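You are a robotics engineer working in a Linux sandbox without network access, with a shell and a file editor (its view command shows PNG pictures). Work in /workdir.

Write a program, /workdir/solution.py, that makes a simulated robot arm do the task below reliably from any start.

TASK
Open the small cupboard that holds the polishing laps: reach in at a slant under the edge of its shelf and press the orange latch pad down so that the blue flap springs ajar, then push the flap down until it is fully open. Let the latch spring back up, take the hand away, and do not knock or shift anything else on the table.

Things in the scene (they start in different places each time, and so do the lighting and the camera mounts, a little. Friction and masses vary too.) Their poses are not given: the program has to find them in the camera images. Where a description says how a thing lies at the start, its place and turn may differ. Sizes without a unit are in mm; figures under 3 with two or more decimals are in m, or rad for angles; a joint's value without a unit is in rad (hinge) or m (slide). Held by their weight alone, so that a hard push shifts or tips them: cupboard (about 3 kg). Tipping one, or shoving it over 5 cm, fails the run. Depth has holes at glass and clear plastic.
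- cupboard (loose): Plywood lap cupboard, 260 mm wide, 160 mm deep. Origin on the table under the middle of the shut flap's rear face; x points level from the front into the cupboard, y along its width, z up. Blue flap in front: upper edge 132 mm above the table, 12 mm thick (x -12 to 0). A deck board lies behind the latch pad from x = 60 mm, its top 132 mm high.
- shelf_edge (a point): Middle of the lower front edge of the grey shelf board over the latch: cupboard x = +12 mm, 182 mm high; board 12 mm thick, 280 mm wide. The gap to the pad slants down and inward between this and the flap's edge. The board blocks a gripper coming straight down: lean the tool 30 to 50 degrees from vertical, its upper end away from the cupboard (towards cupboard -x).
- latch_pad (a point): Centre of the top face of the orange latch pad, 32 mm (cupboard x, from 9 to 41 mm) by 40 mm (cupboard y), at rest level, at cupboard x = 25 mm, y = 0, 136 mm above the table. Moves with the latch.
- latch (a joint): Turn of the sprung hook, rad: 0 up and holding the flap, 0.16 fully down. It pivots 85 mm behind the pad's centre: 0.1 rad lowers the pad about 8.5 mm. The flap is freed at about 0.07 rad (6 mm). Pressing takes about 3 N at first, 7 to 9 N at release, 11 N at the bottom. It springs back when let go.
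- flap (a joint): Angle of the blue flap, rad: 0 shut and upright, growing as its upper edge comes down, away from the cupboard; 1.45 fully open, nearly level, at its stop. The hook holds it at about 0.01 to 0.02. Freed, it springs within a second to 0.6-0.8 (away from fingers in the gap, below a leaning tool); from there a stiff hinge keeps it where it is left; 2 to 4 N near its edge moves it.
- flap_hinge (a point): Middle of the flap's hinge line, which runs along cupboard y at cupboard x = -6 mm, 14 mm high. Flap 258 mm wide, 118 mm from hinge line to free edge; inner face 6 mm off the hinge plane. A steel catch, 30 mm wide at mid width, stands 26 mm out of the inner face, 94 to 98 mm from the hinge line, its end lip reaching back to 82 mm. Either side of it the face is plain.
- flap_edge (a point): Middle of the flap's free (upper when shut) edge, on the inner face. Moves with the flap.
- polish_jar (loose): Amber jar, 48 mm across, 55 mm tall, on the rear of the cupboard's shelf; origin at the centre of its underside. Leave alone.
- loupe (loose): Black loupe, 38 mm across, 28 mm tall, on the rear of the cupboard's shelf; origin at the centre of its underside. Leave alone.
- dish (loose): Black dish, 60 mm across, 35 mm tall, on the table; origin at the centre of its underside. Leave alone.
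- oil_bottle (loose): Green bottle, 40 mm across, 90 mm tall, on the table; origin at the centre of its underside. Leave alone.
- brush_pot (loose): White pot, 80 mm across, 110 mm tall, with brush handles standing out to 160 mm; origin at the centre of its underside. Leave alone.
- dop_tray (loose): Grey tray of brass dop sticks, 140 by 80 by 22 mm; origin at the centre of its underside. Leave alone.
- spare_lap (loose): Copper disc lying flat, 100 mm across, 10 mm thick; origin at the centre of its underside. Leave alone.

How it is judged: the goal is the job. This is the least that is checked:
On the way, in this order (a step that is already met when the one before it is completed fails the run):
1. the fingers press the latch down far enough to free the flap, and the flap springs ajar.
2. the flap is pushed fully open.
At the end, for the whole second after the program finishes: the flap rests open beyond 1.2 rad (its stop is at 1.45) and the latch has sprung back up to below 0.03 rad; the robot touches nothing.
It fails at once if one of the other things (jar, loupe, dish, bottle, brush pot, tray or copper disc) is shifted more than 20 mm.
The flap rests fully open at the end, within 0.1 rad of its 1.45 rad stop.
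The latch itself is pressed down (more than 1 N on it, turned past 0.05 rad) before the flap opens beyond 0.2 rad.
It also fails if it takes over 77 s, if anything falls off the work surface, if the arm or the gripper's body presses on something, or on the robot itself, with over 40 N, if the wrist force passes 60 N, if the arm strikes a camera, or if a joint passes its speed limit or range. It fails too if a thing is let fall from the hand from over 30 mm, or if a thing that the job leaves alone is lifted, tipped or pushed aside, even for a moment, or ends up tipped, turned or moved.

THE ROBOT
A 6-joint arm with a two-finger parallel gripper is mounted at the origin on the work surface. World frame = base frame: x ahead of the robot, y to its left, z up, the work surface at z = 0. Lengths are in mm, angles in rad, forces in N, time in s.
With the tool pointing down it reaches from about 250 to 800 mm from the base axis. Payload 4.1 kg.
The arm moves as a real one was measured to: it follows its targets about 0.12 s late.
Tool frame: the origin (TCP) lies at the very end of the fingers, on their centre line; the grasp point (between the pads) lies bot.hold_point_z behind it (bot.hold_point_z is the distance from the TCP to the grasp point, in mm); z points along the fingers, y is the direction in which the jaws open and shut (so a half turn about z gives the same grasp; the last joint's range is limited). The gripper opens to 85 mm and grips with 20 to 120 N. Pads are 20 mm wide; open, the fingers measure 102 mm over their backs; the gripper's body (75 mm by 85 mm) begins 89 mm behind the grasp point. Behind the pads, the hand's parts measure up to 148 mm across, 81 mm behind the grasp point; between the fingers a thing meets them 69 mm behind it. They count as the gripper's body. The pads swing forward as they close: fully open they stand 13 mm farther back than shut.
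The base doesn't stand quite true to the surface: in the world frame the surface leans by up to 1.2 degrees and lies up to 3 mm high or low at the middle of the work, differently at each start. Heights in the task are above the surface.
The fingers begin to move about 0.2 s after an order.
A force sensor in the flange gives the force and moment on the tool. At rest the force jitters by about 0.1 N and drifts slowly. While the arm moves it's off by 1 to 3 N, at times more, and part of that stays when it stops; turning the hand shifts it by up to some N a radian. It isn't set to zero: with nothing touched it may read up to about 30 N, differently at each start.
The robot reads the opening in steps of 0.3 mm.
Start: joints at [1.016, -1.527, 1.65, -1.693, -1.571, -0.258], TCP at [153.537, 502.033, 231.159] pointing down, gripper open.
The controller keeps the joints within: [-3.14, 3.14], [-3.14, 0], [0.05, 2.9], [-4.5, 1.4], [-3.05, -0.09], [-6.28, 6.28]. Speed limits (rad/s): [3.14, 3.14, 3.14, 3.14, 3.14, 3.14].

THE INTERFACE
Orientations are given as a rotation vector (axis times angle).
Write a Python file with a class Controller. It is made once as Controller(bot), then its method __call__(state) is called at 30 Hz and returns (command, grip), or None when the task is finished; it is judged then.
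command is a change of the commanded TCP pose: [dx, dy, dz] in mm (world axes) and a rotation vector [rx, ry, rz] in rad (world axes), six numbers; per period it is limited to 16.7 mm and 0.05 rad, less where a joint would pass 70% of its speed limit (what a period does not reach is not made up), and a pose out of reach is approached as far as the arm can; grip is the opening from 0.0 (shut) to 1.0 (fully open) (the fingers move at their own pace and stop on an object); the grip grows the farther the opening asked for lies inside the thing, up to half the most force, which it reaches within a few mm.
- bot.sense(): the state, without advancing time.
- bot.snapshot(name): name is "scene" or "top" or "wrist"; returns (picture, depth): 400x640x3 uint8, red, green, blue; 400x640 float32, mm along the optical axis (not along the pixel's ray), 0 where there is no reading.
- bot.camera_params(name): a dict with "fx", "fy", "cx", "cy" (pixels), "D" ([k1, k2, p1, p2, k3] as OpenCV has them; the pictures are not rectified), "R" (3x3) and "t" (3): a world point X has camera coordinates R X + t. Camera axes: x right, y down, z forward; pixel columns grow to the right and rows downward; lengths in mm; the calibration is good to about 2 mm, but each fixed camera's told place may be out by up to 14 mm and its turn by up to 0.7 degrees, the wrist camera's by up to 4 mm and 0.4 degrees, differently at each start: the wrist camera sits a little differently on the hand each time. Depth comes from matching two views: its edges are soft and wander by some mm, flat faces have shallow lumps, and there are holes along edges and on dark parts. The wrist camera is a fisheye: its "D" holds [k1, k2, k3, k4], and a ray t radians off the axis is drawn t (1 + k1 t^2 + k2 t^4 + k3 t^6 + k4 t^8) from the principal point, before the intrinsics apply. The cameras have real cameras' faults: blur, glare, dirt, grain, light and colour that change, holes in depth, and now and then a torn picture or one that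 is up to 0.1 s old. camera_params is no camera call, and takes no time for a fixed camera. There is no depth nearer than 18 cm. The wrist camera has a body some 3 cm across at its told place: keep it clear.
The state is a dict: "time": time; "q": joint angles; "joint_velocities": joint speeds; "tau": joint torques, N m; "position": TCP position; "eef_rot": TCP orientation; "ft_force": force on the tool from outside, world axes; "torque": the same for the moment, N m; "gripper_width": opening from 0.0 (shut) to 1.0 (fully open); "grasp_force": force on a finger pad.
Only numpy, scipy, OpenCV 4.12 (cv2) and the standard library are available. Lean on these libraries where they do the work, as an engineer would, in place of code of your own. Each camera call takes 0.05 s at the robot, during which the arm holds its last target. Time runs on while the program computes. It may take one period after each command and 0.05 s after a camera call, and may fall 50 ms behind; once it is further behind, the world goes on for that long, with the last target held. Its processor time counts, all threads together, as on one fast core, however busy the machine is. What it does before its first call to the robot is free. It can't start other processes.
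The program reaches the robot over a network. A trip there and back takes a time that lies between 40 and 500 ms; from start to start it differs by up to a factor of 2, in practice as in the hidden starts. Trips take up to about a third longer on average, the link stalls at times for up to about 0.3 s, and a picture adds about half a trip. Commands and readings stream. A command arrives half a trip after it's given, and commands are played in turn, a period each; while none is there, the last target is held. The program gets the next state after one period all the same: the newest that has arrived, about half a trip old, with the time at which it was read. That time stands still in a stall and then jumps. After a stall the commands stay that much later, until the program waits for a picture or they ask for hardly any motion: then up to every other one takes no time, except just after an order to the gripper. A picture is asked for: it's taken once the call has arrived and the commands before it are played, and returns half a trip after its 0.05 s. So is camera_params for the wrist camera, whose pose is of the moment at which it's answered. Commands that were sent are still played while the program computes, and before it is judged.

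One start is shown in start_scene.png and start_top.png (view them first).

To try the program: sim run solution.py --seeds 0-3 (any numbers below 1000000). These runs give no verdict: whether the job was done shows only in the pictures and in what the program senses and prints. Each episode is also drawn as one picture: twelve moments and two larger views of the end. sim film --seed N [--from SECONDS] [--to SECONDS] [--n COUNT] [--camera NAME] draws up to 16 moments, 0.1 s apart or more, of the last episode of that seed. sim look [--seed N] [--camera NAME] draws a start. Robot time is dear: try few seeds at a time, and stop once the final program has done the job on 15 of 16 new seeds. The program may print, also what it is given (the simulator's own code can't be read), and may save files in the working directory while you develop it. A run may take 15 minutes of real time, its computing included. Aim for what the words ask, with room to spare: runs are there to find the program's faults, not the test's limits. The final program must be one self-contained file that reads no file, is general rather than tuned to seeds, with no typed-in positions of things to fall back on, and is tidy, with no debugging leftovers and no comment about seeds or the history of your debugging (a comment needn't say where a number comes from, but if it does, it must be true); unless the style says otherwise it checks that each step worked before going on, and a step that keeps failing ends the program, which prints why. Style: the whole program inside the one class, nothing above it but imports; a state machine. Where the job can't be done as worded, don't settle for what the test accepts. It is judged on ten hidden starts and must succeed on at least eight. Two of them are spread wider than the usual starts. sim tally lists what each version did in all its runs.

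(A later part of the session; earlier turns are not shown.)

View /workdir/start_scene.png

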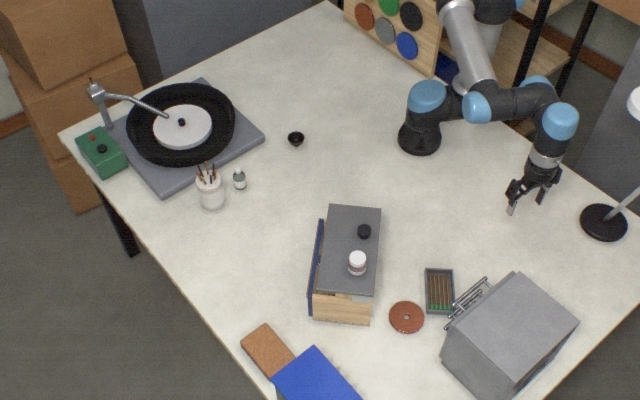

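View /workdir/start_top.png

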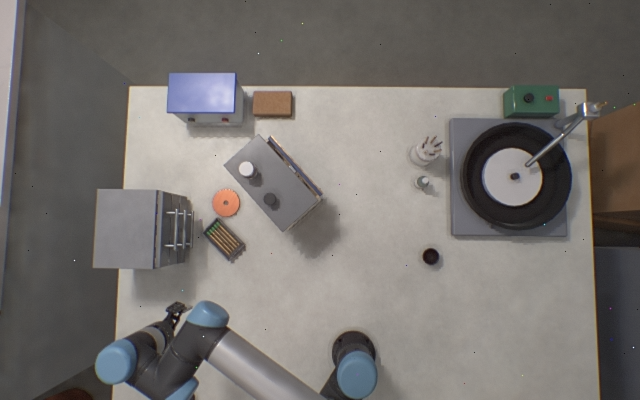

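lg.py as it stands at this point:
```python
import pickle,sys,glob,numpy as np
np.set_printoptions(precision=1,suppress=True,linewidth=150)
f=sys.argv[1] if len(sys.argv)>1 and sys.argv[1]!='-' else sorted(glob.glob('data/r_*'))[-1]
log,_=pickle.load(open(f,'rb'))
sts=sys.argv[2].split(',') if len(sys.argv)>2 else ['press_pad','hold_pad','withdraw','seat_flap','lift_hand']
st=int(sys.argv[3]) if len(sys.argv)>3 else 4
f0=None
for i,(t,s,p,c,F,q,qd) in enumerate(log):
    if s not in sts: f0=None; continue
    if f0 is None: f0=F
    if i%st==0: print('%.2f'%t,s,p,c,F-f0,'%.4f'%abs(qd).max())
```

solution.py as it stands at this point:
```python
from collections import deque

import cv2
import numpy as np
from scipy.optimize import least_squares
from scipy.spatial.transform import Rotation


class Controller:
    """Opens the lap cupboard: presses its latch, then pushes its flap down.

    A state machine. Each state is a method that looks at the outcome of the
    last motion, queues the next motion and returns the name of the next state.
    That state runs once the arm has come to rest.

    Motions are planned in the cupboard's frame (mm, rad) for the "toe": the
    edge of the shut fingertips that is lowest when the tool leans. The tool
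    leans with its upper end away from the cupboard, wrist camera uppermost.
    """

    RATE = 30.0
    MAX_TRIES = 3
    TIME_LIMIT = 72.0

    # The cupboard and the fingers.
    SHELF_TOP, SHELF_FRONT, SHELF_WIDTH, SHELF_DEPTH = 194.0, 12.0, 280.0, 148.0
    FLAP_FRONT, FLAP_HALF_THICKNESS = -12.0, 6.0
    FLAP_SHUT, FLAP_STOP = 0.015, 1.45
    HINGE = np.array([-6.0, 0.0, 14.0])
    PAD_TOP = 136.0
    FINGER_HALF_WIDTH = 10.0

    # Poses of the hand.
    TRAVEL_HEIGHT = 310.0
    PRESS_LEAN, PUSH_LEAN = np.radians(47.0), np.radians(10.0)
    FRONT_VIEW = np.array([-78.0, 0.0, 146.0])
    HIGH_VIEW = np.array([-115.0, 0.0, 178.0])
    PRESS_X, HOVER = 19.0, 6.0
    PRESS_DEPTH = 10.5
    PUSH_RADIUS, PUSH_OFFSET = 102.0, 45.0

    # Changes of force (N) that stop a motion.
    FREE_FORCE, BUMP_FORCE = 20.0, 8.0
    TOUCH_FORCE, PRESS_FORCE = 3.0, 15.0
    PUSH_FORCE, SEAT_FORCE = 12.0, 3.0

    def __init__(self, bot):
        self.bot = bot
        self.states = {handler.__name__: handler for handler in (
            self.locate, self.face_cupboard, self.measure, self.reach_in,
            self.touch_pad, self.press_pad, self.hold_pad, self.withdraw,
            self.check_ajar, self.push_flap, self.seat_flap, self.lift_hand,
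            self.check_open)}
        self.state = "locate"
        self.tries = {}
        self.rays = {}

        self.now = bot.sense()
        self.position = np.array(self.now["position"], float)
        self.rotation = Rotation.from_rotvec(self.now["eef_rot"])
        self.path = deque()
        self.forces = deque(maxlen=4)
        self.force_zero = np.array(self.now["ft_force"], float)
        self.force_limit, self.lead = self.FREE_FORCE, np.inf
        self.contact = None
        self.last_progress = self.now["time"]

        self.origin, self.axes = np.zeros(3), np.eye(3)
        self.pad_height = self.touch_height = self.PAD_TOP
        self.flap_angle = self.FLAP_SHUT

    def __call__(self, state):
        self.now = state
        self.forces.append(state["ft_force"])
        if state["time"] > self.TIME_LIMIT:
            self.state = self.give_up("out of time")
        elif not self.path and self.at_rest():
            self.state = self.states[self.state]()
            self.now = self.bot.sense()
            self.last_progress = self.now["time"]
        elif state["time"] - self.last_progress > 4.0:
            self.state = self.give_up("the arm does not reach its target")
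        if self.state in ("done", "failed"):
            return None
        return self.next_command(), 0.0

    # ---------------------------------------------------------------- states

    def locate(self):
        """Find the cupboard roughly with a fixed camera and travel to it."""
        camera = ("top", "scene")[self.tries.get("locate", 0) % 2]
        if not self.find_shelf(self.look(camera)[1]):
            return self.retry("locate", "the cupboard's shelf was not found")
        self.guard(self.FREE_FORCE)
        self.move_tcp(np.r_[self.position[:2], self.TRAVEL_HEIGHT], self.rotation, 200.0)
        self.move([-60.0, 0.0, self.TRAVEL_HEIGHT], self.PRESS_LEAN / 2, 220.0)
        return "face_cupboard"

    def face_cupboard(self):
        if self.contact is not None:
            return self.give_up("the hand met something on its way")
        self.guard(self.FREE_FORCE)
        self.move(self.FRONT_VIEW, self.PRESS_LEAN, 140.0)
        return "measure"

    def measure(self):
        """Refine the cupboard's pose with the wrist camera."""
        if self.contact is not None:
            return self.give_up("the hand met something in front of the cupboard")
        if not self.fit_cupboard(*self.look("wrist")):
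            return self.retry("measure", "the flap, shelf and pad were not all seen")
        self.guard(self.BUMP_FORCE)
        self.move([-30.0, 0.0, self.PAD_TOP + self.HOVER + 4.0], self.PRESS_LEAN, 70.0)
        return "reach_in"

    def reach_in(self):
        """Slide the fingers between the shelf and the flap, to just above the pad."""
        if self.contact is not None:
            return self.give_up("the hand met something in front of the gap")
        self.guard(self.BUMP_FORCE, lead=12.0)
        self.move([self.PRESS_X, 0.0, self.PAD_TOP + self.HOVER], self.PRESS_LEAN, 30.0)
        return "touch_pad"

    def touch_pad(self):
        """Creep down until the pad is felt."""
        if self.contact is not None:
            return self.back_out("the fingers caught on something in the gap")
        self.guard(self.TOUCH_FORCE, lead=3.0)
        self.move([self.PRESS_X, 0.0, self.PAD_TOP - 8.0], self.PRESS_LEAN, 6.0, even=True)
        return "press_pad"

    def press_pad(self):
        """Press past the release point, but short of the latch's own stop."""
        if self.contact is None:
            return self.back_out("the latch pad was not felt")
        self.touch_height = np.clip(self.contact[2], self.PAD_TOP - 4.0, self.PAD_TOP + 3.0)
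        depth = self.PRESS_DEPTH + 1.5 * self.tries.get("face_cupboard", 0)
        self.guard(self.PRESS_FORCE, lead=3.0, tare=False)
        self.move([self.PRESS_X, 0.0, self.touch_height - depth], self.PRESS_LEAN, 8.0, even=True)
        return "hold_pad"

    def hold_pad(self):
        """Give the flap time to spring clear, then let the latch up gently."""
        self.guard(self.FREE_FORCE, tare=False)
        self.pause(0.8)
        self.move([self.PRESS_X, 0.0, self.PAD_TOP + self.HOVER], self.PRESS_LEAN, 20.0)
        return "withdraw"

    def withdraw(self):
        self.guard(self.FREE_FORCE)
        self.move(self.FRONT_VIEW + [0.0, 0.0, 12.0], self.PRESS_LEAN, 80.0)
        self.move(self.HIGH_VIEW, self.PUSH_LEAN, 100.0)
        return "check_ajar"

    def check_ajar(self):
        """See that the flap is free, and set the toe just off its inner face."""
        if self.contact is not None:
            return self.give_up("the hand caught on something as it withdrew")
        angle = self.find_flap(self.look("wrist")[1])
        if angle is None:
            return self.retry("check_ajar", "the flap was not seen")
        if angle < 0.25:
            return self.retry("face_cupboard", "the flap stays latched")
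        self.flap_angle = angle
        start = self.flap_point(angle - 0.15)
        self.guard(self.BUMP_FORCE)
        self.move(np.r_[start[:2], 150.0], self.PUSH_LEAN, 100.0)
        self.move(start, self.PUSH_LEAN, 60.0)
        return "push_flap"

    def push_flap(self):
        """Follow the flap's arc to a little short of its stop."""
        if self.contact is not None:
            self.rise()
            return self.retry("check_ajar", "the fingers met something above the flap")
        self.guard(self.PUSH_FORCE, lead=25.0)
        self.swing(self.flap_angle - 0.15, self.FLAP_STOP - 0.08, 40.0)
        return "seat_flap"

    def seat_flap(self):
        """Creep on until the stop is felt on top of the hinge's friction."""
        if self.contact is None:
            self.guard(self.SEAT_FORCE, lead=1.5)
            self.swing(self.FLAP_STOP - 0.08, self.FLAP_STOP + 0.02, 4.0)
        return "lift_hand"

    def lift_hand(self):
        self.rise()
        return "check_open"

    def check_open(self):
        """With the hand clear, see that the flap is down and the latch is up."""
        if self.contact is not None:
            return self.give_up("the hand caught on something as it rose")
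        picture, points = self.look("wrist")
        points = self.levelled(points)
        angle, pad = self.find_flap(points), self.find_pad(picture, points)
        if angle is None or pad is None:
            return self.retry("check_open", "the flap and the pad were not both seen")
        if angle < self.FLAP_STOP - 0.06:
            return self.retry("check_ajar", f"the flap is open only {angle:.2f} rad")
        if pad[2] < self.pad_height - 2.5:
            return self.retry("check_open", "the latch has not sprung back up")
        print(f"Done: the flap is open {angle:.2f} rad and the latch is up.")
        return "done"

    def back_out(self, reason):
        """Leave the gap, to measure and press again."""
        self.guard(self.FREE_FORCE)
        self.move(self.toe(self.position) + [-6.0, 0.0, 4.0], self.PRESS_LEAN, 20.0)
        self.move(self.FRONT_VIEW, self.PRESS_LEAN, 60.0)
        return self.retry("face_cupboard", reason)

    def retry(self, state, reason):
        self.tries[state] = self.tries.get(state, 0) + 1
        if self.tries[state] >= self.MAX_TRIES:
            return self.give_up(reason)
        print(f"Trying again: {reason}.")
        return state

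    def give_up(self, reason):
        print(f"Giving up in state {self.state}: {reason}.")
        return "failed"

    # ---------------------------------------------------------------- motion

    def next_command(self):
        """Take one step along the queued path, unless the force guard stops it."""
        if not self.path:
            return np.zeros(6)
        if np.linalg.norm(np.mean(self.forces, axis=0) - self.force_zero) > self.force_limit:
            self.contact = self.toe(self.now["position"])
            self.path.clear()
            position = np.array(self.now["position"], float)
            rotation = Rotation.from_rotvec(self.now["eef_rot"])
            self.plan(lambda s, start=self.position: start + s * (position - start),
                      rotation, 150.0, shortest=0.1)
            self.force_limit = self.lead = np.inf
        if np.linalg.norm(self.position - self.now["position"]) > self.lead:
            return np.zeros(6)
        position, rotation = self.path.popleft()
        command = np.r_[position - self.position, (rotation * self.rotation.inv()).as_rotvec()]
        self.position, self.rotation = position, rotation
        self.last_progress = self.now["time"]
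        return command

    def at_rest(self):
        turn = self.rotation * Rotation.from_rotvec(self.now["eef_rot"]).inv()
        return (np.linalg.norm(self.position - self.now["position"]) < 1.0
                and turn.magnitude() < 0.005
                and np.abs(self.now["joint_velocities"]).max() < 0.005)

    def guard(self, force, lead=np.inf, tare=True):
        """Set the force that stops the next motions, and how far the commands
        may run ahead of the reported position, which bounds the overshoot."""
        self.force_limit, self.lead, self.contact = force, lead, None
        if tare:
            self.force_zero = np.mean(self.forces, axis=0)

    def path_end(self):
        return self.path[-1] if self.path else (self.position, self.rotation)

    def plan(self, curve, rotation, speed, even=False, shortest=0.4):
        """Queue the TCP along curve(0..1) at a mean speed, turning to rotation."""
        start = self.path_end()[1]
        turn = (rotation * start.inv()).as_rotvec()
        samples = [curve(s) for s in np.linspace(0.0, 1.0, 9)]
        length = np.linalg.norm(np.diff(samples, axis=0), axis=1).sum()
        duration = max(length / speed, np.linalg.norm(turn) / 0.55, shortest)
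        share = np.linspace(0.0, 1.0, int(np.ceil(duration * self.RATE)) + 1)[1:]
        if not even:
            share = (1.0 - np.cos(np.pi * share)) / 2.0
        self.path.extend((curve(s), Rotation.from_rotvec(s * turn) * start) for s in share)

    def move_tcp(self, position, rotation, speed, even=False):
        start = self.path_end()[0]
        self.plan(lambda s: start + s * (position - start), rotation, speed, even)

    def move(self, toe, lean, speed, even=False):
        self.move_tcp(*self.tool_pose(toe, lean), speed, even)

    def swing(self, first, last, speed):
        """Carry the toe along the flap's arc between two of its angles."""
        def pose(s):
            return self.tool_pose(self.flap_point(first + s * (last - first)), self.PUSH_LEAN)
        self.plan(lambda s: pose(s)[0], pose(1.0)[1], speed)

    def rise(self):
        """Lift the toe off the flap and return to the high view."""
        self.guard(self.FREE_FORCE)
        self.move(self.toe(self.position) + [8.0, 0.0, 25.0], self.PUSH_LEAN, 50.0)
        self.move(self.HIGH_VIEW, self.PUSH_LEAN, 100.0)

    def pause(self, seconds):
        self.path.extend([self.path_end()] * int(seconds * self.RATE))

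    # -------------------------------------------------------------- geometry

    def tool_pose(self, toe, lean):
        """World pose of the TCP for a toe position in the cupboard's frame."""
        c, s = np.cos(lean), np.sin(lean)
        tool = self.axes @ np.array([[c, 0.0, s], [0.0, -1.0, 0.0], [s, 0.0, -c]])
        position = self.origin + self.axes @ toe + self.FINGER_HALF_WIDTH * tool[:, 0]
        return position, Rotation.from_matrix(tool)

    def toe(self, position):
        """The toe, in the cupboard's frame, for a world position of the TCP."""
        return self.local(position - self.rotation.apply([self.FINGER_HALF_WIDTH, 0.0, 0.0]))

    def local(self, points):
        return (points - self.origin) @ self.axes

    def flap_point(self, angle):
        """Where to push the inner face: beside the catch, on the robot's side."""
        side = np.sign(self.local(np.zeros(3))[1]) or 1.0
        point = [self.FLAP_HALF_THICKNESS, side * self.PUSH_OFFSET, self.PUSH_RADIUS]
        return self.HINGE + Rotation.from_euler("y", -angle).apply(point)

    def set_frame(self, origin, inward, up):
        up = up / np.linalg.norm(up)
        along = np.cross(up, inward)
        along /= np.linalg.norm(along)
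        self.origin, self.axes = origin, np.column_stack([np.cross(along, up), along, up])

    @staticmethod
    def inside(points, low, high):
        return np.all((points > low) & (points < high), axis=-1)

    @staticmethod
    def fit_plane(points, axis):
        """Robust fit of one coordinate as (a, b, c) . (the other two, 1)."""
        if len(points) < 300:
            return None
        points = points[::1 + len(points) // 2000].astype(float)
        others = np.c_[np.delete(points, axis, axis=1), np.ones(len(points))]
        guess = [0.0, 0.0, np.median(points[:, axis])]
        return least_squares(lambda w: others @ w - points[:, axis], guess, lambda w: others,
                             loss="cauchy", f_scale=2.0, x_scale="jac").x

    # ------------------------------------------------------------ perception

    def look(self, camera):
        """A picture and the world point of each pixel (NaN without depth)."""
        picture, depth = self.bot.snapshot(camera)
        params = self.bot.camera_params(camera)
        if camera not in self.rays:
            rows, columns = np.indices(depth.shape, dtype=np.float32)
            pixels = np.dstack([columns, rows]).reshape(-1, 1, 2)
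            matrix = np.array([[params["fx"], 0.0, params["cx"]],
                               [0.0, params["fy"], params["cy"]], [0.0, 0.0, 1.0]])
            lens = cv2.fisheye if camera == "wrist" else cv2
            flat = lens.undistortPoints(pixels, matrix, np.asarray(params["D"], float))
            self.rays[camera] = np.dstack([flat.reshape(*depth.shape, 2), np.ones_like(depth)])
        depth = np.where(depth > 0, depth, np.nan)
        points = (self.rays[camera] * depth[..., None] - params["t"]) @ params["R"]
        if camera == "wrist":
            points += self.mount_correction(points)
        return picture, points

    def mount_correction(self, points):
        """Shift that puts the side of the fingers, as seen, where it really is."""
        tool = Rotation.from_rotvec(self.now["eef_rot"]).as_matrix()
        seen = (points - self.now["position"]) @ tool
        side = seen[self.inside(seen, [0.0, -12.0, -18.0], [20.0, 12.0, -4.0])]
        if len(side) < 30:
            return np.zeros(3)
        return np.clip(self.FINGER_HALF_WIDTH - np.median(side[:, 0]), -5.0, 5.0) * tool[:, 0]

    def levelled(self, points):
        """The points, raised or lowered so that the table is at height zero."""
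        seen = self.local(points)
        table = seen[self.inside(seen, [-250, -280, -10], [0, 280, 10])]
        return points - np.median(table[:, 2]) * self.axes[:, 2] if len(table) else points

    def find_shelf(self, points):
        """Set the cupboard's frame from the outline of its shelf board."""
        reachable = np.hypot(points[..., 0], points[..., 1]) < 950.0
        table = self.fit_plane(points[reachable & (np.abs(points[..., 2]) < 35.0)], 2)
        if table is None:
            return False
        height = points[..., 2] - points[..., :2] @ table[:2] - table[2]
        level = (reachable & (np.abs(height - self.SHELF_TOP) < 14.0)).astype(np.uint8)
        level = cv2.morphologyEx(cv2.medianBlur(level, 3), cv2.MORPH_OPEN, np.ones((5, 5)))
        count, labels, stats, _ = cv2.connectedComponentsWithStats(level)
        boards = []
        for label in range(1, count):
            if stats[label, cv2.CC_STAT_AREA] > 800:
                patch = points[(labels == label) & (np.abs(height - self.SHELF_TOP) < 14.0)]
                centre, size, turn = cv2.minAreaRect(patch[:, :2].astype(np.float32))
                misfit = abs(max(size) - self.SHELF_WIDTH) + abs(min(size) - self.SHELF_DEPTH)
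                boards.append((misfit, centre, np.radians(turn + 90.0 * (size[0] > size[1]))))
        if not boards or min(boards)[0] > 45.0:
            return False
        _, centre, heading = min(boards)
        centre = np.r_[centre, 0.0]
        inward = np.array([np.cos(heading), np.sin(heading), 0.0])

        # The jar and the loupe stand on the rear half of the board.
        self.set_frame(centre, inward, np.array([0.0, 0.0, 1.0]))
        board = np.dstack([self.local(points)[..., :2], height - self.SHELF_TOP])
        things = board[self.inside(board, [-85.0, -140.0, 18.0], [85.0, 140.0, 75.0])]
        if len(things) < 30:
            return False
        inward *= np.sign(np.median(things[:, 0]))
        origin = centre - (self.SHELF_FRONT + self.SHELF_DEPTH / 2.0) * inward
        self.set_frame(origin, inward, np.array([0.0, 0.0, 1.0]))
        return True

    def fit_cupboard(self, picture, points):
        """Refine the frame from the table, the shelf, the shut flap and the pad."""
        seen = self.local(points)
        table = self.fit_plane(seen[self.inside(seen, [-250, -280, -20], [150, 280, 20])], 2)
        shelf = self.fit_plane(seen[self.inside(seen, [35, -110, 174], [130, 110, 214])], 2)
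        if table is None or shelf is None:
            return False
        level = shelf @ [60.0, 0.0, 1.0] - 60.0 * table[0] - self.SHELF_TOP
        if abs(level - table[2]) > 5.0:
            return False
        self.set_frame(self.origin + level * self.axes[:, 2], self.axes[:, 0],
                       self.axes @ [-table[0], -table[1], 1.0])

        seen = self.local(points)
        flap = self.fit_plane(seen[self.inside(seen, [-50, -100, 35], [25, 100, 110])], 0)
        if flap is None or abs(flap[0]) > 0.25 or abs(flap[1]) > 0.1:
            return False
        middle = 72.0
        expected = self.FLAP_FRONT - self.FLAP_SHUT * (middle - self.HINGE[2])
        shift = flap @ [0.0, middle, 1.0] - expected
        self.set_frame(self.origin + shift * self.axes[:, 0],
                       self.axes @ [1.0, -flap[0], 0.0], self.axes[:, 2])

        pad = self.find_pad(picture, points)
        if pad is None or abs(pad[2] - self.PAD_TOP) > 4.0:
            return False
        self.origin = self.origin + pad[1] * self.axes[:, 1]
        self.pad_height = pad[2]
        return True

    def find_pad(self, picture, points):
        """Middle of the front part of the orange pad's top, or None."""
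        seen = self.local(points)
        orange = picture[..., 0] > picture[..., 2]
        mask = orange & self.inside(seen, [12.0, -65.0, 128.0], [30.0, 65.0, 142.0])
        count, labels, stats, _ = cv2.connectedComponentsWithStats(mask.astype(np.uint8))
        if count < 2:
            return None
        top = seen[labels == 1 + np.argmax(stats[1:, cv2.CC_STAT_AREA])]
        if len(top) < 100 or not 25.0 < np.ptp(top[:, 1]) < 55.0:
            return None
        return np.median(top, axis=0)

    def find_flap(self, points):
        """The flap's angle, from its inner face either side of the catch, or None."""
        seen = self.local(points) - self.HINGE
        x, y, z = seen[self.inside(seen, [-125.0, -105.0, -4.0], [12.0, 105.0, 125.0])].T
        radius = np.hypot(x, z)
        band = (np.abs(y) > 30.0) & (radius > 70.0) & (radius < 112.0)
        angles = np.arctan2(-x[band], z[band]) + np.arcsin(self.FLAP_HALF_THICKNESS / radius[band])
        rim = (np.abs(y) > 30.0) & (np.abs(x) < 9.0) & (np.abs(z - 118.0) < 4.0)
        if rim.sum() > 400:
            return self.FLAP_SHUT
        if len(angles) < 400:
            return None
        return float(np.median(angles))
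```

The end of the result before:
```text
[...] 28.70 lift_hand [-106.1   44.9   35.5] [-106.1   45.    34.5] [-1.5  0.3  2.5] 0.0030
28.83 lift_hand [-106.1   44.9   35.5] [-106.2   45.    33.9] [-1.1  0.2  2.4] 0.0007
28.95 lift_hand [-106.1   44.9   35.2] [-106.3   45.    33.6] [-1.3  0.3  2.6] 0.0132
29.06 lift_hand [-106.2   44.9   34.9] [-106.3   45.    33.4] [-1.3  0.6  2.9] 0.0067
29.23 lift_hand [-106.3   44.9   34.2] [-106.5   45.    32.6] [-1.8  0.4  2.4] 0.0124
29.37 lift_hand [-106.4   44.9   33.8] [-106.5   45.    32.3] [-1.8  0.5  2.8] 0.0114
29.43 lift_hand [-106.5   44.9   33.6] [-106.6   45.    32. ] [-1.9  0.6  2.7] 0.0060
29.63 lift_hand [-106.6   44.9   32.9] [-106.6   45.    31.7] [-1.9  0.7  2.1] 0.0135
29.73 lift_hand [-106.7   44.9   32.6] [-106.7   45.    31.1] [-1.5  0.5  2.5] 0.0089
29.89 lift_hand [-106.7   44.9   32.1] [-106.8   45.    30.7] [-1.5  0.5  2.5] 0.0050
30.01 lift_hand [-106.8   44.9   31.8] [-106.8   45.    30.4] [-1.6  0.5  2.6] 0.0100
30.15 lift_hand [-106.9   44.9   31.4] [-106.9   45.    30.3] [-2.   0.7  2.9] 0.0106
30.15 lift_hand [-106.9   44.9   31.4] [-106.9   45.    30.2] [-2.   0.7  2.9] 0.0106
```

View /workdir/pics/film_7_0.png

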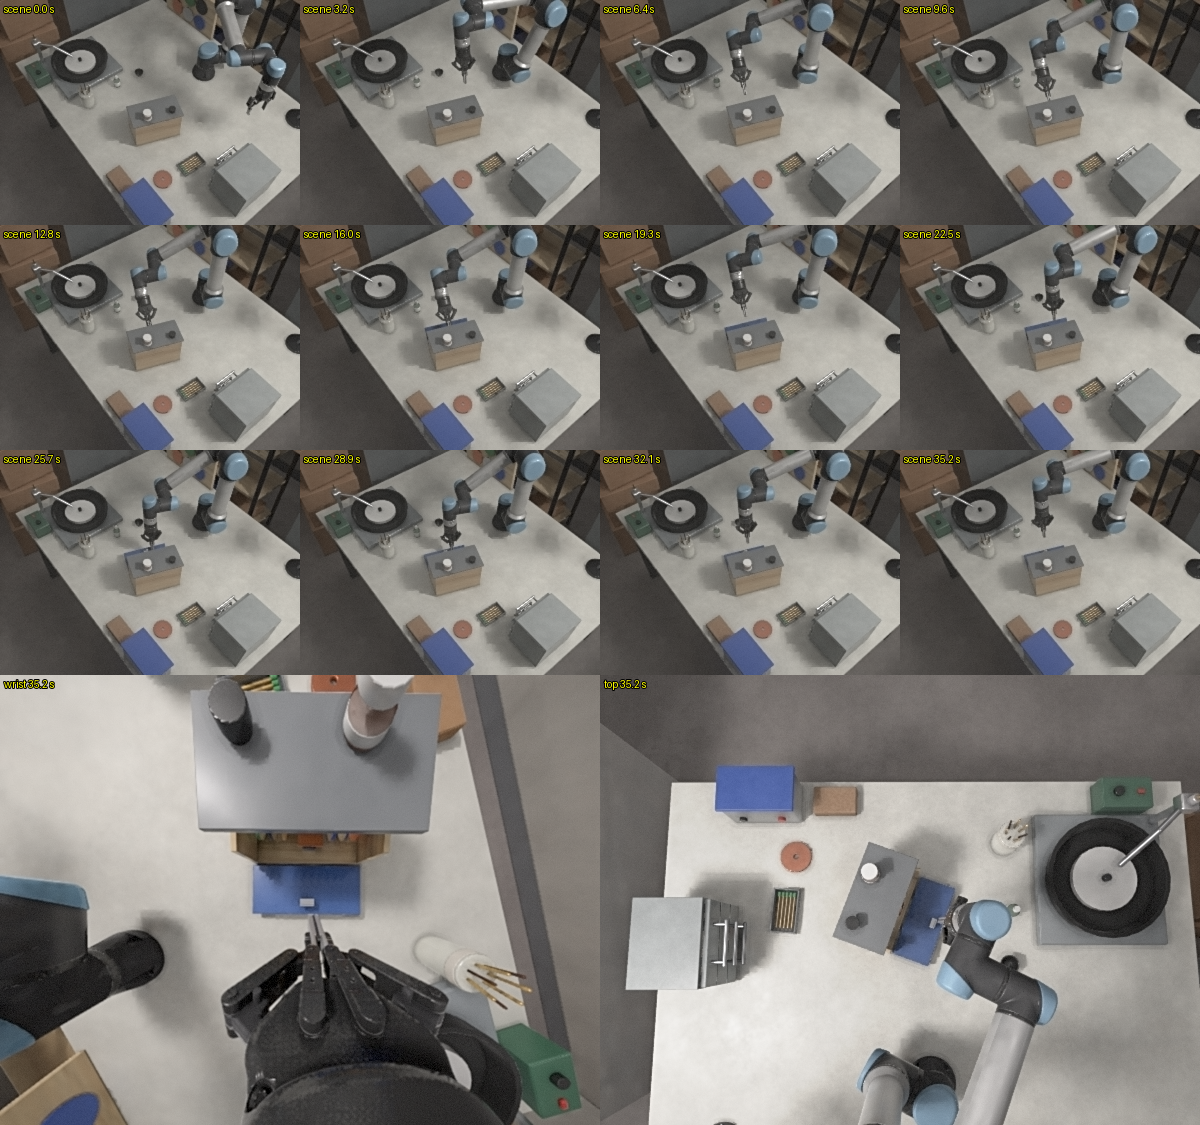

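```bash
cd /workdir; python3 - <<'E'
s=open('solution.py').read()
def rep(a,b):
    global s
    assert s.count(a)==1,a
    s=s.replace(a,b)
rep('''    PRESS_DEPTH = 10.5
''','''    PRESS_DEPTH = 10.0
    PRESS_WAY = np.array([-0.3, 0.0, -1.0])  # the pad swings forward as it sinks
''')
rep('''        self.move([self.PRESS_X, 0.0, self.PAD_TOP - 8.0], self.PRESS_LEAN, 6.0, even=True)
''','''        goal = [self.PRESS_X, 0.0, self.PAD_TOP] + 8.0 * self.PRESS_WAY
        self.move(goal, self.PRESS_LEAN, 6.0, even=True)
''')
rep('''        self.touch_height = np.clip(self.contact[2], self.PAD_TOP - 4.0, self.PAD_TOP + 3.0)
''','''        height = np.clip(self.contact[2], self.PAD_TOP - 4.0, self.PAD_TOP + 3.0)
        touch = np.array([self.contact[0], 0.0, height])
''')
rep('''[self.PRESS_X, 0.0, self.touch_height - depth]''','''touch + depth * self.PRESS_WAY''')
rep('self.pad_height = self.touch_height = ','self.pad_height = ')
rep('''TOUCH_FORCE, PRESS_FORCE = 3.0, 15.0''','''TOUCH_FORCE, PRESS_FORCE = 3.0, 16.0''')
rep('''self.give_up("the hand met something in front of the gap")''','''self.back_out("the hand met something in front of the gap")''')
rep('''self.FLAP_STOP + 0.02, 4.0)''','''self.FLAP_STOP + 0.04, 4.0)''')
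rep('''        self.forces.append(state["ft_force"])
''','''        self.watch_force()
''')
a=s.index('    def next_command'); b=s.index('    def guard')
s=s[:a]+'''    def watch_force(self):
        """Past the force limit: drop the path and return to where it was felt."""
        self.forces.append(self.now["ft_force"])
        if np.linalg.norm(np.mean(self.forces, axis=0) - self.force_zero) > self.force_limit:
            self.contact = self.toe(self.now["position"])
            self.force_limit = self.lead = np.inf
            self.path.clear()
            self.move_tcp(*self.reported_pose(), 30.0)

    def next_command(self):
        """One step along the queued path, unless the arm is too far behind."""
        if not self.path or np.linalg.norm(self.position - self.now["position"]) > self.lead:
            return np.zeros(6)
        position, rotation = self.path.popleft()
        command = np.r_[position - self.position, (rotation * self.rotation.inv()).as_rotvec()]
        self.position, self.rotation = position, rotation
        self.last_progress = self.now["time"]
        return command

    def at_rest(self):
        """Whether the arm stands at its target, or for good a little short of it."""
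        if np.abs(self.now["joint_velocities"]).max() > 0.005:
            return False
        position, rotation = self.reported_pose()
        distance = np.linalg.norm(self.position - position)
        turn = (self.rotation * rotation.inv()).magnitude()
        if distance < 1.5 and turn < 0.006:
            return True
        if self.now["time"] - self.last_progress > 2.5 and distance < 40.0 and turn < 0.15:
            self.position, self.rotation = position, rotation
            return True
        return False

    def reported_pose(self):
        return np.array(self.now["position"], float), Rotation.from_rotvec(self.now["eef_rot"])

'''+s[b:]
rep('''        self.position = np.array(self.now["position"], float)
        self.rotation = Rotation.from_rotvec(self.now["eef_rot"])
''','''        self.position, self.rotation = self.reported_pose()
''')
rep('even=False, shortest=0.4)','even=False)')
rep('0.55, shortest)','0.55, 0.15)')
open('solution.py','w').write(s)
E
sh mkdbg.sh; sim run dbg.py --seeds 129; python3 lg.py - hold_pad,lift_hand 5;  sim run dbg.py --seeds 109; python3 lg.py - hold_pad 5
```

```text
seed 129: ran (40.26 s, 0.1 s of it while the program computed)
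  peaks (forces smoothed over 0.04 s; joint_speed as a share of its limit): {'wrist_N': 14.33, 'joint_speed': 0.56}
  printed:
       pad [ 20.8  -6.3 135.6] mc 1.6
       origin [632.8 281.7   2.2] yaw -52.7 shift [ 8.5  6.3 -2. ]
    14.6 touch_pad toe [ 19.  -0. 142.] F [ 0.1  0.1 -0.2] contact None
    16.6 press_pad toe [ 1.820e+01 -1.000e-01  1.376e+02] F [0.3 0.3 1.6] contact [ 18.2  -0.  137.5]
    19.0 hold_pad toe [ 1.510e+01 -1.000e-01  1.283e+02] F [-1.6  0.6  7.8] contact None
       flap 0.7036421449229404 mc 1.5
    31.7 seat_flap toe [-104.6   44.9   40.5] F [ 0.9 -0.5  2.3] contact None
    35.4 lift_hand toe [-106.3   44.7   33.2] F [2.4 1.7 5.1] contact [-106.2   44.8   33.4]
       flap 1.4532476529762686 mc 1.6
       pad [ 18.5   0.2 136.1] mc 1.6
    Done: the flap is open 1.45 rad and the latch is up.
    37.9 check_open toe [-115.   -0.  178.] F [-3.3 -1.3 -8.3] contact None
    data/r_1799217337026.pkl
seed 129 drawn, picture: /workdir/pics/film_8_129.png
1 run
16.78 hold_pad [ 18.2  -0.1 137.7] [ 17.8  -0.  136.3] [-0.1 -0.4 -0.1] 0.0010
16.93 hold_pad [ 18.2  -0.1 137.7] [ 17.5  -0.  135. ] [ 0.1 -0.2  0.4] 0.0006
17.12 hold_pad [ 18.1  -0.1 137.4] [ 17.2  -0.  134.3] [0.5 0.3 2.4] 0.0073
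17.27 hold_pad [ 17.8  -0.1 136.5] [ 17.   -0.  133.5] [-0.5 -0.2  3.1] 0.0140
17.42 hold_pad [ 17.5  -0.1 135.6] [ 16.7  -0.  132.5] [-0.8  0.2  3.4] 0.0100
17.62 hold_pad [ 17.2  -0.1 134.7] [ 16.4  -0.  131.5] [-0.9  0.2  3.9] 0.0048
17.76 hold_pad [ 17.   -0.1 134.1] [ 16.3  -0.  131. ] [-1.5  0.8  4.3] 0.0078
17.94 hold_pad [ 16.6  -0.1 132.9] [ 16.  -0. 130.] [-1.6  0.1  4.7] 0.0134
18.02 hold_pad [ 16.4  -0.1 132.5] [ 15.8  -0.  129.5] [-1.9  0.6  5.4] 0.0042
18.25 hold_pad [ 16.2  -0.1 131.7] [ 15.6  -0.  128.8] [-2.1  0.6  5.2] 0.0098
18.44 hold_pad [ 15.9  -0.1 130.9] [ 15.3  -0.  127.8] [-1.5  0.4  5.9] 0.0098
18.58 hold_pad [ 15.7  -0.1 130.1] [ 15.2  -0.  127.5] [-1.9  0.4  6. ] 0.0059
18.77 hold_pad [ 15.4  -0.1 129.4] [ 15.2  -0.  127.5] [-2.   0.3  6.7] 0.0074
18.93 hold_pad [ 15.2  -0.1 128.6] [ 15.2  -0.  127.5] [-1.9  0.   7. ] 0.0074
31.82 lift_hand [-104.6   44.9   40.4] [-104.8   45.    40.1] [ 0.1  0.2 -0.2] 0.0008
31.99 lift_hand [-104.7   44.9   40.4] [-104.8   45.    39.9] [-0.3  0.2  0. ] 0.0005
32.16 lift_hand [-104.7   44.9   40.4] [-105.    45.    39.5] [-0.1  0.2 -0.5] 0.0010
32.34 lift_hand [-104.7   44.9   40.3] [-105.1   45.    38.9] [-0.  -0.1  0. ] 0.0014
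32.48 lift_hand [-104.7   44.9   40.1] [-105.2   45.    38.6] [ 0.2 -0.   0.2] 0.0042
32.65 lift_hand [-104.9   44.8   39.6] [-105.3   45.    38. ] [ 0.2 -0.2  0.4] 0.0087
32.79 lift_hand [-105.    44.8   39.2] [-105.4   45.    37.7] [ 0.1 -0.3 -0.2] 0.0050
33.01 lift_hand [-105.1   44.9   38.7] [-105.5   45.    37.2] [ 0.5  0.3 -0.1] 0.0055
33.11 lift_hand [-105.2   44.8   38.4] [-105.6   45.    36.8] [-0.2  0.3 -0.5] 0.0044
33.28 lift_hand [-105.3   44.8   37.9] [-105.7   45.    36.3] [ 0.5  0.2 -0. ] 0.0027
33.34 lift_hand [-105.3   44.9   37.7] [-105.7   45.    36.3] [0.3 0.1 0.2] 0.0040
33.67 lift_hand [-105.5   44.8   37.1] [-105.9   45.    35.5] [ 0.4  0.  -0.4] 0.0023
33.80 lift_hand [-105.5   44.8   36.9] [-105.9   45.    35.3] [ 0.6 -0.2 -0.2] 0.0047
33.99 lift_hand [-105.6   44.8   36.4] [-106.    45.    34.9] [ 0.6 -0.4  0.1] 0.0066
34.14 lift_hand [-105.7   44.8   35.8] [-106.1   45.    34.3] [ 0.7 -0.1 -0.3] 0.0044
34.33 lift_hand [-105.8   44.8   35.4] [-106.2   45.    33.8] [ 0.9  0.3 -0.2] 0.0037
34.41 lift_hand [-105.9   44.8   35.2] [-106.3   45.    33.6] [0.6 0.3 0.3] 0.0052
34.68 lift_hand [-106.    44.8   34.3] [-106.4   45.    33. ] [ 0.8  0.7 -0.3] 0.0040
34.77 lift_hand [-106.1   44.8   34.2] [-106.5   45.    32.6] [ 0.4  0.4 -0.5] 0.0044
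34.96 lift_hand [-106.1   44.8   33.8] [-106.5   45.    32.2] [ 0.5  0.5 -0.3] 0.0042
35.17 lift_hand [-106.2   44.8   33.4] [-106.6   45.    31.9] [1.6 0.9 3.2] 0.0025
35.34 lift_hand [-106.3   44.7   33.2] [-106.2   44.8   33.4] [2.5 2.  6.3] 0.0047
seed 109: ran (33.22 s, 0.17 s of it while the program computed)
  peaks (forces smoothed over 0.04 s; joint_speed as a share of its limit): {'wrist_N': 19.99, 'joint_speed': 0.29}
  printed:
       pad [ 20.8  -0.8 135.8] mc -1.6
       origin [617.2 136.5   2. ] yaw 28.4 shift [-17.3   0.5  -2.1]
    10.4 touch_pad toe [ 18.9   0.  142. ] F [ 0.2 -0.2  0.1] contact None
    12.8 press_pad toe [ 1.800e+01 -1.000e-01  1.355e+02] F [-0.3  1.   1.9] contact [ 1.790e+01 -1.000e-01  1.354e+02]
    14.8 hold_pad toe [ 15.   -0.3 126.3] F [-5.3  2.4  9. ] contact None
       flap 0.7083021140688397 mc -1.5
    25.3 seat_flap toe [-104.8   44.8   40.5] F [-1.6 -0.5  3. ] contact None
    28.6 lift_hand toe [-106.8   44.5   31.7] F [-2.2  3.9 10.3] contact [-106.8   44.6   31.9]
       flap 1.4502794035467155 mc -1.2
       pad [ 1.930e+01 -1.000e-01  1.359e+02] mc -1.2
    Done: the flap is open 1.45 rad and the latch is up.
    31.1 check_open toe [-115.    0.  178.] F [  3.9  -3.7 -14.7] contact None
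    data/r_1799217435582.pkl
seed 109 drawn, picture: /workdir/pics/film_9_109.png
1 run
12.93 hold_pad [ 18.   -0.1 135.6] [ 17.5  -0.1 134.1] [ 0.1 -0.2 -0.3] 0.0009
13.07 hold_pad [ 18.   -0.1 135.5] [ 17.2  -0.1 132.9] [-0.2  0.2 -0.3] 0.0007
13.25 hold_pad [ 17.8  -0.2 135.1] [ 16.9  -0.1 132.1] [-0.5  0.4  2.1] 0.0132
13.43 hold_pad [ 17.5  -0.2 133.9] [ 16.6  -0.1 130.9] [-1.4  0.9  2.6] 0.0134
13.62 hold_pad [ 17.1  -0.2 132.9] [ 16.3  -0.  129.9] [-1.9  1.1  4. ] 0.0120
13.78 hold_pad [ 16.8  -0.2 131.9] [ 16.   -0.  128.9] [-3.1  1.1  4.2] 0.0115
13.93 hold_pad [ 16.5  -0.2 131. ] [ 15.7  -0.  127.9] [-2.8  1.1  4.4] 0.0096
14.10 hold_pad [ 16.2  -0.3 130. ] [ 15.4  -0.  126.9] [-3.7  1.3  5.4] 0.0129
14.27 hold_pad [ 15.9  -0.3 129. ] [ 15.1  -0.  125.9] [-4.2  1.6  5.9] 0.0141
14.45 hold_pad [ 15.5  -0.3 127.9] [ 14.9   0.  125.4] [-5.4  1.8  6.4] 0.0093
14.62 hold_pad [ 15.2  -0.3 126.9] [ 14.9   0.  125.4] [-4.8  1.6  7.3] 0.0094
14.78 hold_pad [ 15.   -0.3 126.3] [ 14.9   0.  125.4] [-5.1  1.8  7.4] 0.0039
```

```bash
cd /workdir; python3 - <<'E'
import pickle,numpy as np
log,_=pickle.load(open('data/r_1799217337026.pkl','rb'))
for s in dict.fromkeys(l[1] for l in log):
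    L=[l for l in log if l[1]==s]; q=np.array([l[5] for l in L]); print(s,L[0][0],L[-1][0],q.min(0).round(2),q.max(0).round(2),np.abs([l[6] for l in L]).max().round(2))
s=open('solution.py').read()
def rep(a,b):
    global s
    assert s.count(a)==1,a
    s=s.replace(a,b)
rep('[-0.3, 0.0, -1.0]','[-0.35, 0.0, -1.0]')
rep('''        height = np.clip(self.contact[2], self.PAD_TOP - 4.0, self.PAD_TOP + 3.0)
        touch = np.array([self.contact[0], 0.0, height])
''','''        # Touch gives the cupboard's height more exactly than the camera does.
        error = np.clip(self.contact[2] - (self.PAD_TOP - self.TOUCH_SAG), -3.5, 3.5)
        self.origin = self.origin + error * self.axes[:, 2]
        touch = np.array([self.contact[0], 0.0, self.PAD_TOP])
''')
rep('PRESS_DEPTH = 10.0','TOUCH_SAG, PRESS_DEPTH = 0.5, 10.5')
rep('''        angle = self.find_flap(self.look("wrist")[1])''','''        angle = self.find_flap(self.levelled(self.look("wrist")[1]))''')
rep('self.FLAP_STOP - 0.08, 40.0)','self.FLAP_STOP - self.SEAT_RANGE, 35.0)')
rep('''            self.guard(self.SEAT_FORCE, lead=1.5)
            self.swing(self.FLAP_STOP - 0.08, self.FLAP_STOP + 0.04, 4.0)
''','''            self.guard(self.SEAT_FORCE, lead=1.3)
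            goal = self.flap_point(self.FLAP_STOP + self.SEAT_RANGE)
            self.move(goal, self.PUSH_LEAN, 1.0, even=True)
''')
rep('''    PUSH_RADIUS, PUSH_OFFSET = 102.0, 45.0
''','''    PUSH_RADIUS, PUSH_OFFSET = 102.0, 45.0
    SEAT_RANGE = 0.035
''')
rep('12.0, 3.0\n','12.0, 2.5\n')
open('solution.py','w').write(s)
E
sh mkdbg.sh; sim run dbg.py --seeds 117;  sim run dbg.py --seeds 102; sim run dbg.py --seeds 123
```

```text
locate 0.0 0.0 [ 1.02 -1.53  1.65 -1.69 -1.57 -0.26] [ 1.02 -1.53  1.65 -1.69 -1.57 -0.26] 0.0
face_cupboard 0.4417 5.8833 [ 0.05 -1.58  0.05 -1.69 -1.57 -2.48] [ 1.02 -0.63  1.65 -0.68 -1.3  -0.26] 1.64
measure 5.9167 9.5333 [-0.04 -0.64  0.05 -0.71 -1.31 -2.69] [ 0.05 -0.36  0.18 -0.55 -1.13 -2.48] 0.67
reach_in 10.45 11.6833 [-0.04 -0.58  0.05 -0.78 -1.13 -2.69] [-0.01 -0.36  0.48 -0.55 -1.11 -2.67] 1.08
touch_pad 11.7 14.625 [-0.01 -0.72  0.48 -0.93 -1.11 -2.67] [ 0.03 -0.58  0.76 -0.78 -1.09 -2.64] 0.21
press_pad 14.6583 16.6167 [ 0.03 -0.72  0.76 -0.95 -1.09 -2.64] [ 0.03 -0.71  0.77 -0.93 -1.09 -2.64] 0.03
hold_pad 16.65 19.0083 [ 0.03 -0.71  0.76 -0.96 -1.09 -2.64] [ 0.03 -0.71  0.77 -0.94 -1.09 -2.64] 0.01
withdraw 19.0417 21.125 [ 0.03 -0.72  0.76 -0.96 -1.09 -2.64] [ 0.03 -0.7   0.77 -0.93 -1.09 -2.64] 0.05
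check_ajar 21.1583 26.0583 [-0.04 -0.93  0.05 -1.49 -1.45 -2.7 ] [ 0.06 -0.37  0.95 -0.55 -1.09 -2.43] 1.75
push_flap 26.975 29.0417 [ 0.06 -1.07  0.95 -1.74 -1.45 -2.43] [ 0.07 -0.93  1.33 -1.49 -1.45 -2.43] 0.65
seat_flap 29.0417 31.7083 [ 0.03 -1.05  1.29 -1.82 -1.46 -2.47] [ 0.07 -0.92  1.33 -1.74 -1.45 -2.43] 0.1
lift_hand 31.7417 35.375 [ 0.03 -0.92  1.29 -1.83 -1.46 -2.47] [ 0.03 -0.91  1.29 -1.82 -1.46 -2.47] 0.01
check_open 35.375 37.9083 [ 0.03 -0.95  0.87 -1.83 -1.46 -2.47] [ 0.06 -0.88  1.3  -1.44 -1.45 -2.43] 0.51
seed 117: ran (38.34 s, 0.15 s of it while the program computed)
  peaks (forces smoothed over 0.04 s; joint_speed as a share of its limit): {'wrist_N': 8.29, 'joint_speed': 0.32}
  printed:
       pad [ 20.5  -3.6 136. ] mc -1.5
       origin [707.2 -12.1  -3.9] yaw -8.4 shift [0.1 3.6 3.9]
    12.1 touch_pad toe [ 18.9   0.  142. ] F [-0.2 -0.2 -0.4] contact None
    14.2 press_pad toe [ 1.820e+01 -1.000e-01  1.356e+02] F [0.7 0.8 2.2] contact [ 1.820e+01 -1.000e-01  1.379e+02]
    16.6 hold_pad toe [ 1.480e+01 -1.000e-01  1.263e+02] F [1.3 1.4 7.1] contact None
       flap 0.6768905899071112 mc -1.2
    28.1 seat_flap toe [-106.2   44.9   36.2] F [-1.9  0.4  2.9] contact None
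    33.4 lift_hand toe [-107.2   44.8   31.6] F [0.5 1.  3.3] contact [-107.1   44.8   31.7]
       flap 1.4542978319389317 mc -1.9
       pad [1.790e+01 1.000e-01 1.356e+02] mc -1.9
    Done: the flap is open 1.45 rad and the latch is up.
    36.0 check_open toe [-115.     0.   177.9] F [ 1.6 -1.3 -6.4] contact None
    data/r_1799217568263.pkl
seed 117 drawn, picture: /workdir/pics/film_10_117.png
1 run
seed 102: ran (36.11 s, 0.17 s of it while the program computed)
  peaks (forces smoothed over 0.04 s; joint_speed as a share of its limit): {'wrist_N': 11.91, 'joint_speed': 0.49}
  printed:
       pad [ 21.   10.4 135.8] mc -1.8
       origin [410.2 154.7  -4.9] yaw -15.6 shift [  0.4 -10.4   4.8]
    10.6 touch_pad toe [ 18.9   0.  142. ] F [ 0.4 -0.4  0.2] contact None
    12.6 press_pad toe [ 1.830e+01 -1.000e-01  1.355e+02] F [0.  1.  2.1] contact [ 1.830e+01 -1.000e-01  1.384e+02]
    14.8 hold_pad toe [ 1.480e+01 -1.000e-01  1.259e+02] F [0.5 1.4 7.3] contact None
       flap 0.7151880242345467 mc -2.1
    26.3 seat_flap toe [-106.1   44.9   36. ] F [-1.5  0.8  2.8] contact None
    31.2 lift_hand toe [-106.9   44.8   31.7] F [-0.1  0.7  3.6] contact [-106.9   44.8   31.9]
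       flap 1.4557132329978928 mc -1.9
       pad [1.820e+01 1.000e-01 1.358e+02] mc -1.9
    Done: the flap is open 1.46 rad and the latch is up.
    33.7 check_open toe [-115.     0.   177.9] F [ 1.8 -1.5 -7.1] contact None
    data/r_1799217685268.pkl
seed 102 drawn, picture: /workdir/pics/film_11_102.png
1 run
seed 123: ran (33.7 s, 0.17 s of it while the program computed)
  peaks (forces smoothed over 0.04 s; joint_speed as a share of its limit): {'wrist_N': 8.54, 'joint_speed': 0.31}
  printed:
       pad [ 20.9  12.2 135.7] mc 0.1
       origin [ 6.425e+02 -3.560e+01 -2.000e-01] yaw 9.9 shift [ 12.  -11.8   0.2]
    10.3 touch_pad toe [ 18.9   0.  142. ] F [-0.3 -0.   0.2] contact None
    12.5 press_pad toe [ 1.770e+01 -1.000e-01  1.355e+02] F [0.1 1.  2.2] contact [ 1.770e+01 -1.000e-01  1.352e+02]
    14.4 hold_pad toe [ 1.440e+01 -1.000e-01  1.264e+02] F [1.2 1.6 6.3] contact None
       flap 0.7659733631918533 mc 0.2
    24.9 seat_flap toe [-105.9   45.    35.9] F [-0.4  1.   1.8] contact None
    29.3 lift_hand toe [-106.6   44.9   32.2] F [-0.1  1.7  3.8] contact [-106.6   45.    32.3]
       flap 1.450484086781221 mc -0.3
       pad [ 19.5  -0.6 136.2] mc -0.3
    Done: the flap is open 1.45 rad and the latch is up.
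    31.6 check_open toe [-115.    0.  178.] F [ 0.6 -3.1 -6.4] contact None
    data/r_1799217784610.pkl
seed 123 drawn, picture: /workdir/pics/film_12_123.png
1 run
```

```bash
cd /workdir; python3 - <<'E'
s=open('solution.py').read()
def rep(a,b):
    global s
    assert s.count(a)==1,a
    s=s.replace(a,b)
rep('TRAVEL_HEIGHT = 310.0','TRAVEL_HEIGHT = 300.0')
rep('self.TRAVEL_HEIGHT], self.PRESS_LEAN / 2, 220.0)','self.TRAVEL_HEIGHT], self.PUSH_LEAN, 220.0)')
rep('''    # Poses of the hand.
''','''    # The wrist's centre: its distance from the TCP, and its easy range from the base axis.
    WRIST_LENGTH, WRIST_RANGE = 308.0, (330.0, 810.0)

    # Poses of the hand.
''')
rep('''    HIGH_VIEW =''','''    GAP_MOUTH = np.array([-25.0, 0.0, 147.0])
    HIGH_VIEW =''')
rep('self.move(self.FRONT_VIEW, self.PRESS_LEAN, 140.0)','self.move_tcp(*self.front_view(), 140.0)')
rep('self.move([-30.0, 0.0, self.PAD_TOP + self.HOVER + 4.0], self.PRESS_LEAN, 70.0)','self.move(self.GAP_MOUTH, self.PRESS_LEAN, 70.0)')
rep('self.move(self.FRONT_VIEW + [0.0, 0.0, 12.0], self.PRESS_LEAN, 80.0)','self.move(self.GAP_MOUTH, self.PRESS_LEAN, 60.0)')
rep('self.move(self.FRONT_VIEW, self.PRESS_LEAN, 60.0)','self.move(self.GAP_MOUTH, self.PRESS_LEAN, 60.0)')
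rep('''self.move(self.toe(self.position) + [-6.0, 0.0, 4.0], self.PRESS_LEAN, 20.0)''','''self.move_tcp(self.position - self.rotation.apply([0.0, 0.0, 12.0]), self.rotation, 20.0)''')
rep('-3.5, 3.5)','-4.0, 4.0)')
rep('''    def tool_pose(self, toe, lean):
        """World pose of the TCP for a toe position in the cupboard's frame."""
        c, s = np.cos(lean), np.sin(lean)
        tool = self.axes @ np.array([[c, 0.0, s], [0.0, -1.0, 0.0], [s, 0.0, -c]])
        position = self.origin + self.axes @ toe + self.FINGER_HALF_WIDTH * tool[:, 0]
        return position, Rotation.from_matrix(tool)
''','''    def tool_pose(self, toe, lean, swivel=0.0):
        """World pose of the TCP for a toe position in the cupboard's frame,
        swivelled about that frame's upright axis."""
        c, s = np.cos(lean), np.sin(lean)
        axes = self.axes @ Rotation.from_euler("z", swivel).as_matrix()
        tool = axes @ np.array([[c, 0.0, s], [0.0, -1.0, 0.0], [s, 0.0, -c]])
        position = self.origin + axes @ toe + self.FINGER_HALF_WIDTH * tool[:, 0]
        return position, Rotation.from_matrix(tool)

    def front_view(self):
        """The pose for measuring, swivelled only as far as the arm's reach asks."""
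        def strain(pose):
            wrist = pose[0] - pose[1].apply([0.0, 0.0, self.WRIST_LENGTH])
            radius = np.hypot(wrist[0], wrist[1])
            return abs(radius - np.clip(radius, *self.WRIST_RANGE))
        return min((self.tool_pose(self.FRONT_VIEW, self.PRESS_LEAN, swivel)
                    for swivel in np.radians([0, 10, -10, 20, -20, 30, -30])), key=strain)
''')
open('solution.py','w').write(s)
open('fault.py','w').write(s.replace('depth = self.PRESS_DEPTH + 1.5 * self.tries.get("face_cupboard", 0)','depth = 12.0 if self.tries.get("face_cupboard") else 1.0'))
E
cat > qq.py <<'E'
import pickle,numpy as np,glob
log,_=pickle.load(open(sorted(glob.glob('data/r_*'))[-1],'rb'))
for s in dict.fromkeys(l[1] for l in log):
    L=[l for l in log if l[1]==s]; q=np.array([l[5] for l in L]); print(s,L[0][0],L[-1][0],q.min(0).round(2),q.max(0).round(2),np.abs([l[6] for l in L]).max().round(2))
E
sh mkdbg.sh; sim run dbg.py --seeds 129; python3 qq.py; sh mkdbg.sh fault.py; sim run dbg.py --seeds 110
```

```text
seed 129: ran (36.97 s, 0.11 s of it while the program computed)
  peaks (forces smoothed over 0.04 s; joint_speed as a share of its limit): {'wrist_N': 7.76, 'joint_speed': 0.42}
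  printed:
       pad [ 20.6  -5.9 135.7] mc 1.5
       origin [632.5 281.5   2.2] yaw -52.8 shift [ 8.4  5.9 -2. ]
    11.2 touch_pad toe [ 19.   0. 142.] F [ 0. -0. -0.] contact None
    13.2 press_pad toe [ 18.   -0.  135.6] F [-0.2  0.2  2.1] contact [ 18.   -0.  137.3]
    15.6 hold_pad toe [ 1.460e+01 -1.000e-01  1.263e+02] F [1.3 0.7 7. ] contact None
       flap 0.6926254332142889 mc 1.6
    26.6 seat_flap toe [-106.2   44.9   36.2] F [-1.4 -0.6  2.6] contact None
    31.9 lift_hand toe [-107.1   44.8   31.8] F [0.4 0.9 3.4] contact [-107.1   44.8   31.8]
       flap 1.4527701022358628 mc 1.7
       pad [ 18.   -0.8 136.1] mc 1.7
    Done: the flap is open 1.45 rad and the latch is up.
    34.5 check_open toe [-115.    0.  178.] F [ 1.1 -0.3 -6. ] contact None
    data/r_1799217950743.pkl
seed 129 drawn, picture: /workdir/pics/film_13_129.png
1 run
locate 0.0 0.0 [ 1.02 -1.53  1.65 -1.69 -1.57 -0.26] [ 1.02 -1.53  1.65 -1.69 -1.57 -0.26] 0.0
face_cupboard 0.4417 4.05 [ 0.12 -1.56  0.65 -1.69 -1.57 -2.38] [ 1.02 -0.94  1.65 -1.16 -1.45 -0.26] 1.32
measure 4.0833 6.05 [-0.13 -0.94  0.65 -1.16 -1.45 -2.46] [ 0.12 -0.79  0.9  -1.08 -0.98 -2.38] 0.54
reach_in 7.1 8.4917 [-0.13 -0.79  0.5  -1.08 -1.11 -2.67] [-0.   -0.59  0.9  -0.79 -0.98 -2.46] 0.81
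touch_pad 8.525 11.15 [-0.   -0.71  0.5  -0.93 -1.11 -2.67] [ 0.03 -0.59  0.75 -0.79 -1.09 -2.64] 0.24
press_pad 11.1583 13.1833 [ 0.03 -0.71  0.75 -0.94 -1.09 -2.64] [ 0.03 -0.71  0.76 -0.93 -1.09 -2.64] 0.03
hold_pad 13.25 15.55 [ 0.03 -0.71  0.76 -0.95 -1.09 -2.64] [ 0.03 -0.7   0.76 -0.94 -1.09 -2.64] 0.01
withdraw 15.5667 17.7 [ 0.03 -0.71  0.75 -0.95 -1.09 -2.64] [ 0.03 -0.7   0.76 -0.92 -1.09 -2.64] 0.05
check_ajar 17.7333 20.3 [-0.   -0.88  0.5  -1.43 -1.45 -2.67] [ 0.06 -0.59  0.86 -0.79 -1.09 -2.44] 0.83
push_flap 21.3583 23.5 [ 0.06 -1.08  0.86 -1.73 -1.45 -2.44] [ 0.07 -0.88  1.32 -1.43 -1.45 -2.43] 0.71
seat_flap 23.5333 26.6167 [ 0.03 -1.05  1.28 -1.82 -1.46 -2.47] [ 0.07 -0.92  1.32 -1.73 -1.45 -2.43] 0.08
lift_hand 26.65 31.9 [ 0.03 -0.92  1.29 -1.83 -1.46 -2.47] [ 0.03 -0.91  1.29 -1.82 -1.46 -2.47] 0.0
check_open 31.9417 34.4917 [ 0.03 -0.95  0.86 -1.83 -1.46 -2.47] [ 0.06 -0.88  1.29 -1.43 -1.45 -2.44] 0.48
seed 110: ran (46.82 s, 0.17 s of it while the program computed)
  peaks (forces smoothed over 0.04 s; joint_speed as a share of its limit): {'wrist_N': 7.33, 'joint_speed': 0.31}
  printed:
       pad [ 20.3 -25.8 135.6] mc 1.7
       origin [693.6  58.3   2.6] yaw -14.1 shift [ 3.  25.8 -2.1]
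    10.3 touch_pad toe [ 19.   0. 142.] F [-0.   0.3 -0.3] contact None
    12.7 press_pad toe [ 1.760e+01 -1.000e-01  1.356e+02] F [0.4 0.6 2.3] contact [ 1.76e+01 -1.00e-01  1.35e+02]
    12.8 hold_pad toe [ 1.760e+01 -1.000e-01  1.356e+02] F [0.3 0.2 1.2] contact None
       flap 0.015 mc 1.9
    Trying again: the flap stays latched.
       pad [2.030e+01 1.000e-01 1.357e+02] mc 1.9
       origin [693.5  58.5   2.7] yaw -14.0 shift [-0.2 -0.1 -0.7]
    23.2 touch_pad toe [ 18.9   0.  142. ] F [-0.1 -0.   0.4] contact None
    25.5 press_pad toe [ 1.760e+01 -1.000e-01  1.355e+02] F [1.  0.4 1.9] contact [ 1.760e+01 -1.000e-01  1.349e+02]
    27.6 hold_pad toe [ 1.380e+01 -1.000e-01  1.251e+02] F [2.2 1.3 6.4] contact None
       flap 0.760981633167877 mc 2.0
    37.9 seat_flap toe [-106.    44.9   36.1] F [-0.6  0.2  2.4] contact None
    42.3 lift_hand toe [-106.8   44.8   32.3] F [0.4 1.1 3.4] contact [-106.8   44.8   32.4]
       flap 1.4498374764631612 mc 1.8
       pad [ 19.5   0.3 136.4] mc 1.8
    Done: the flap is open 1.45 rad and the latch is up.
    44.8 check_open toe [-115.    0.  178.] F [ 0.4 -1.  -6.3] contact None
    data/r_1799218051375.pkl
seed 110 drawn, picture: /workdir/pics/film_14_110.png
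1 run
```

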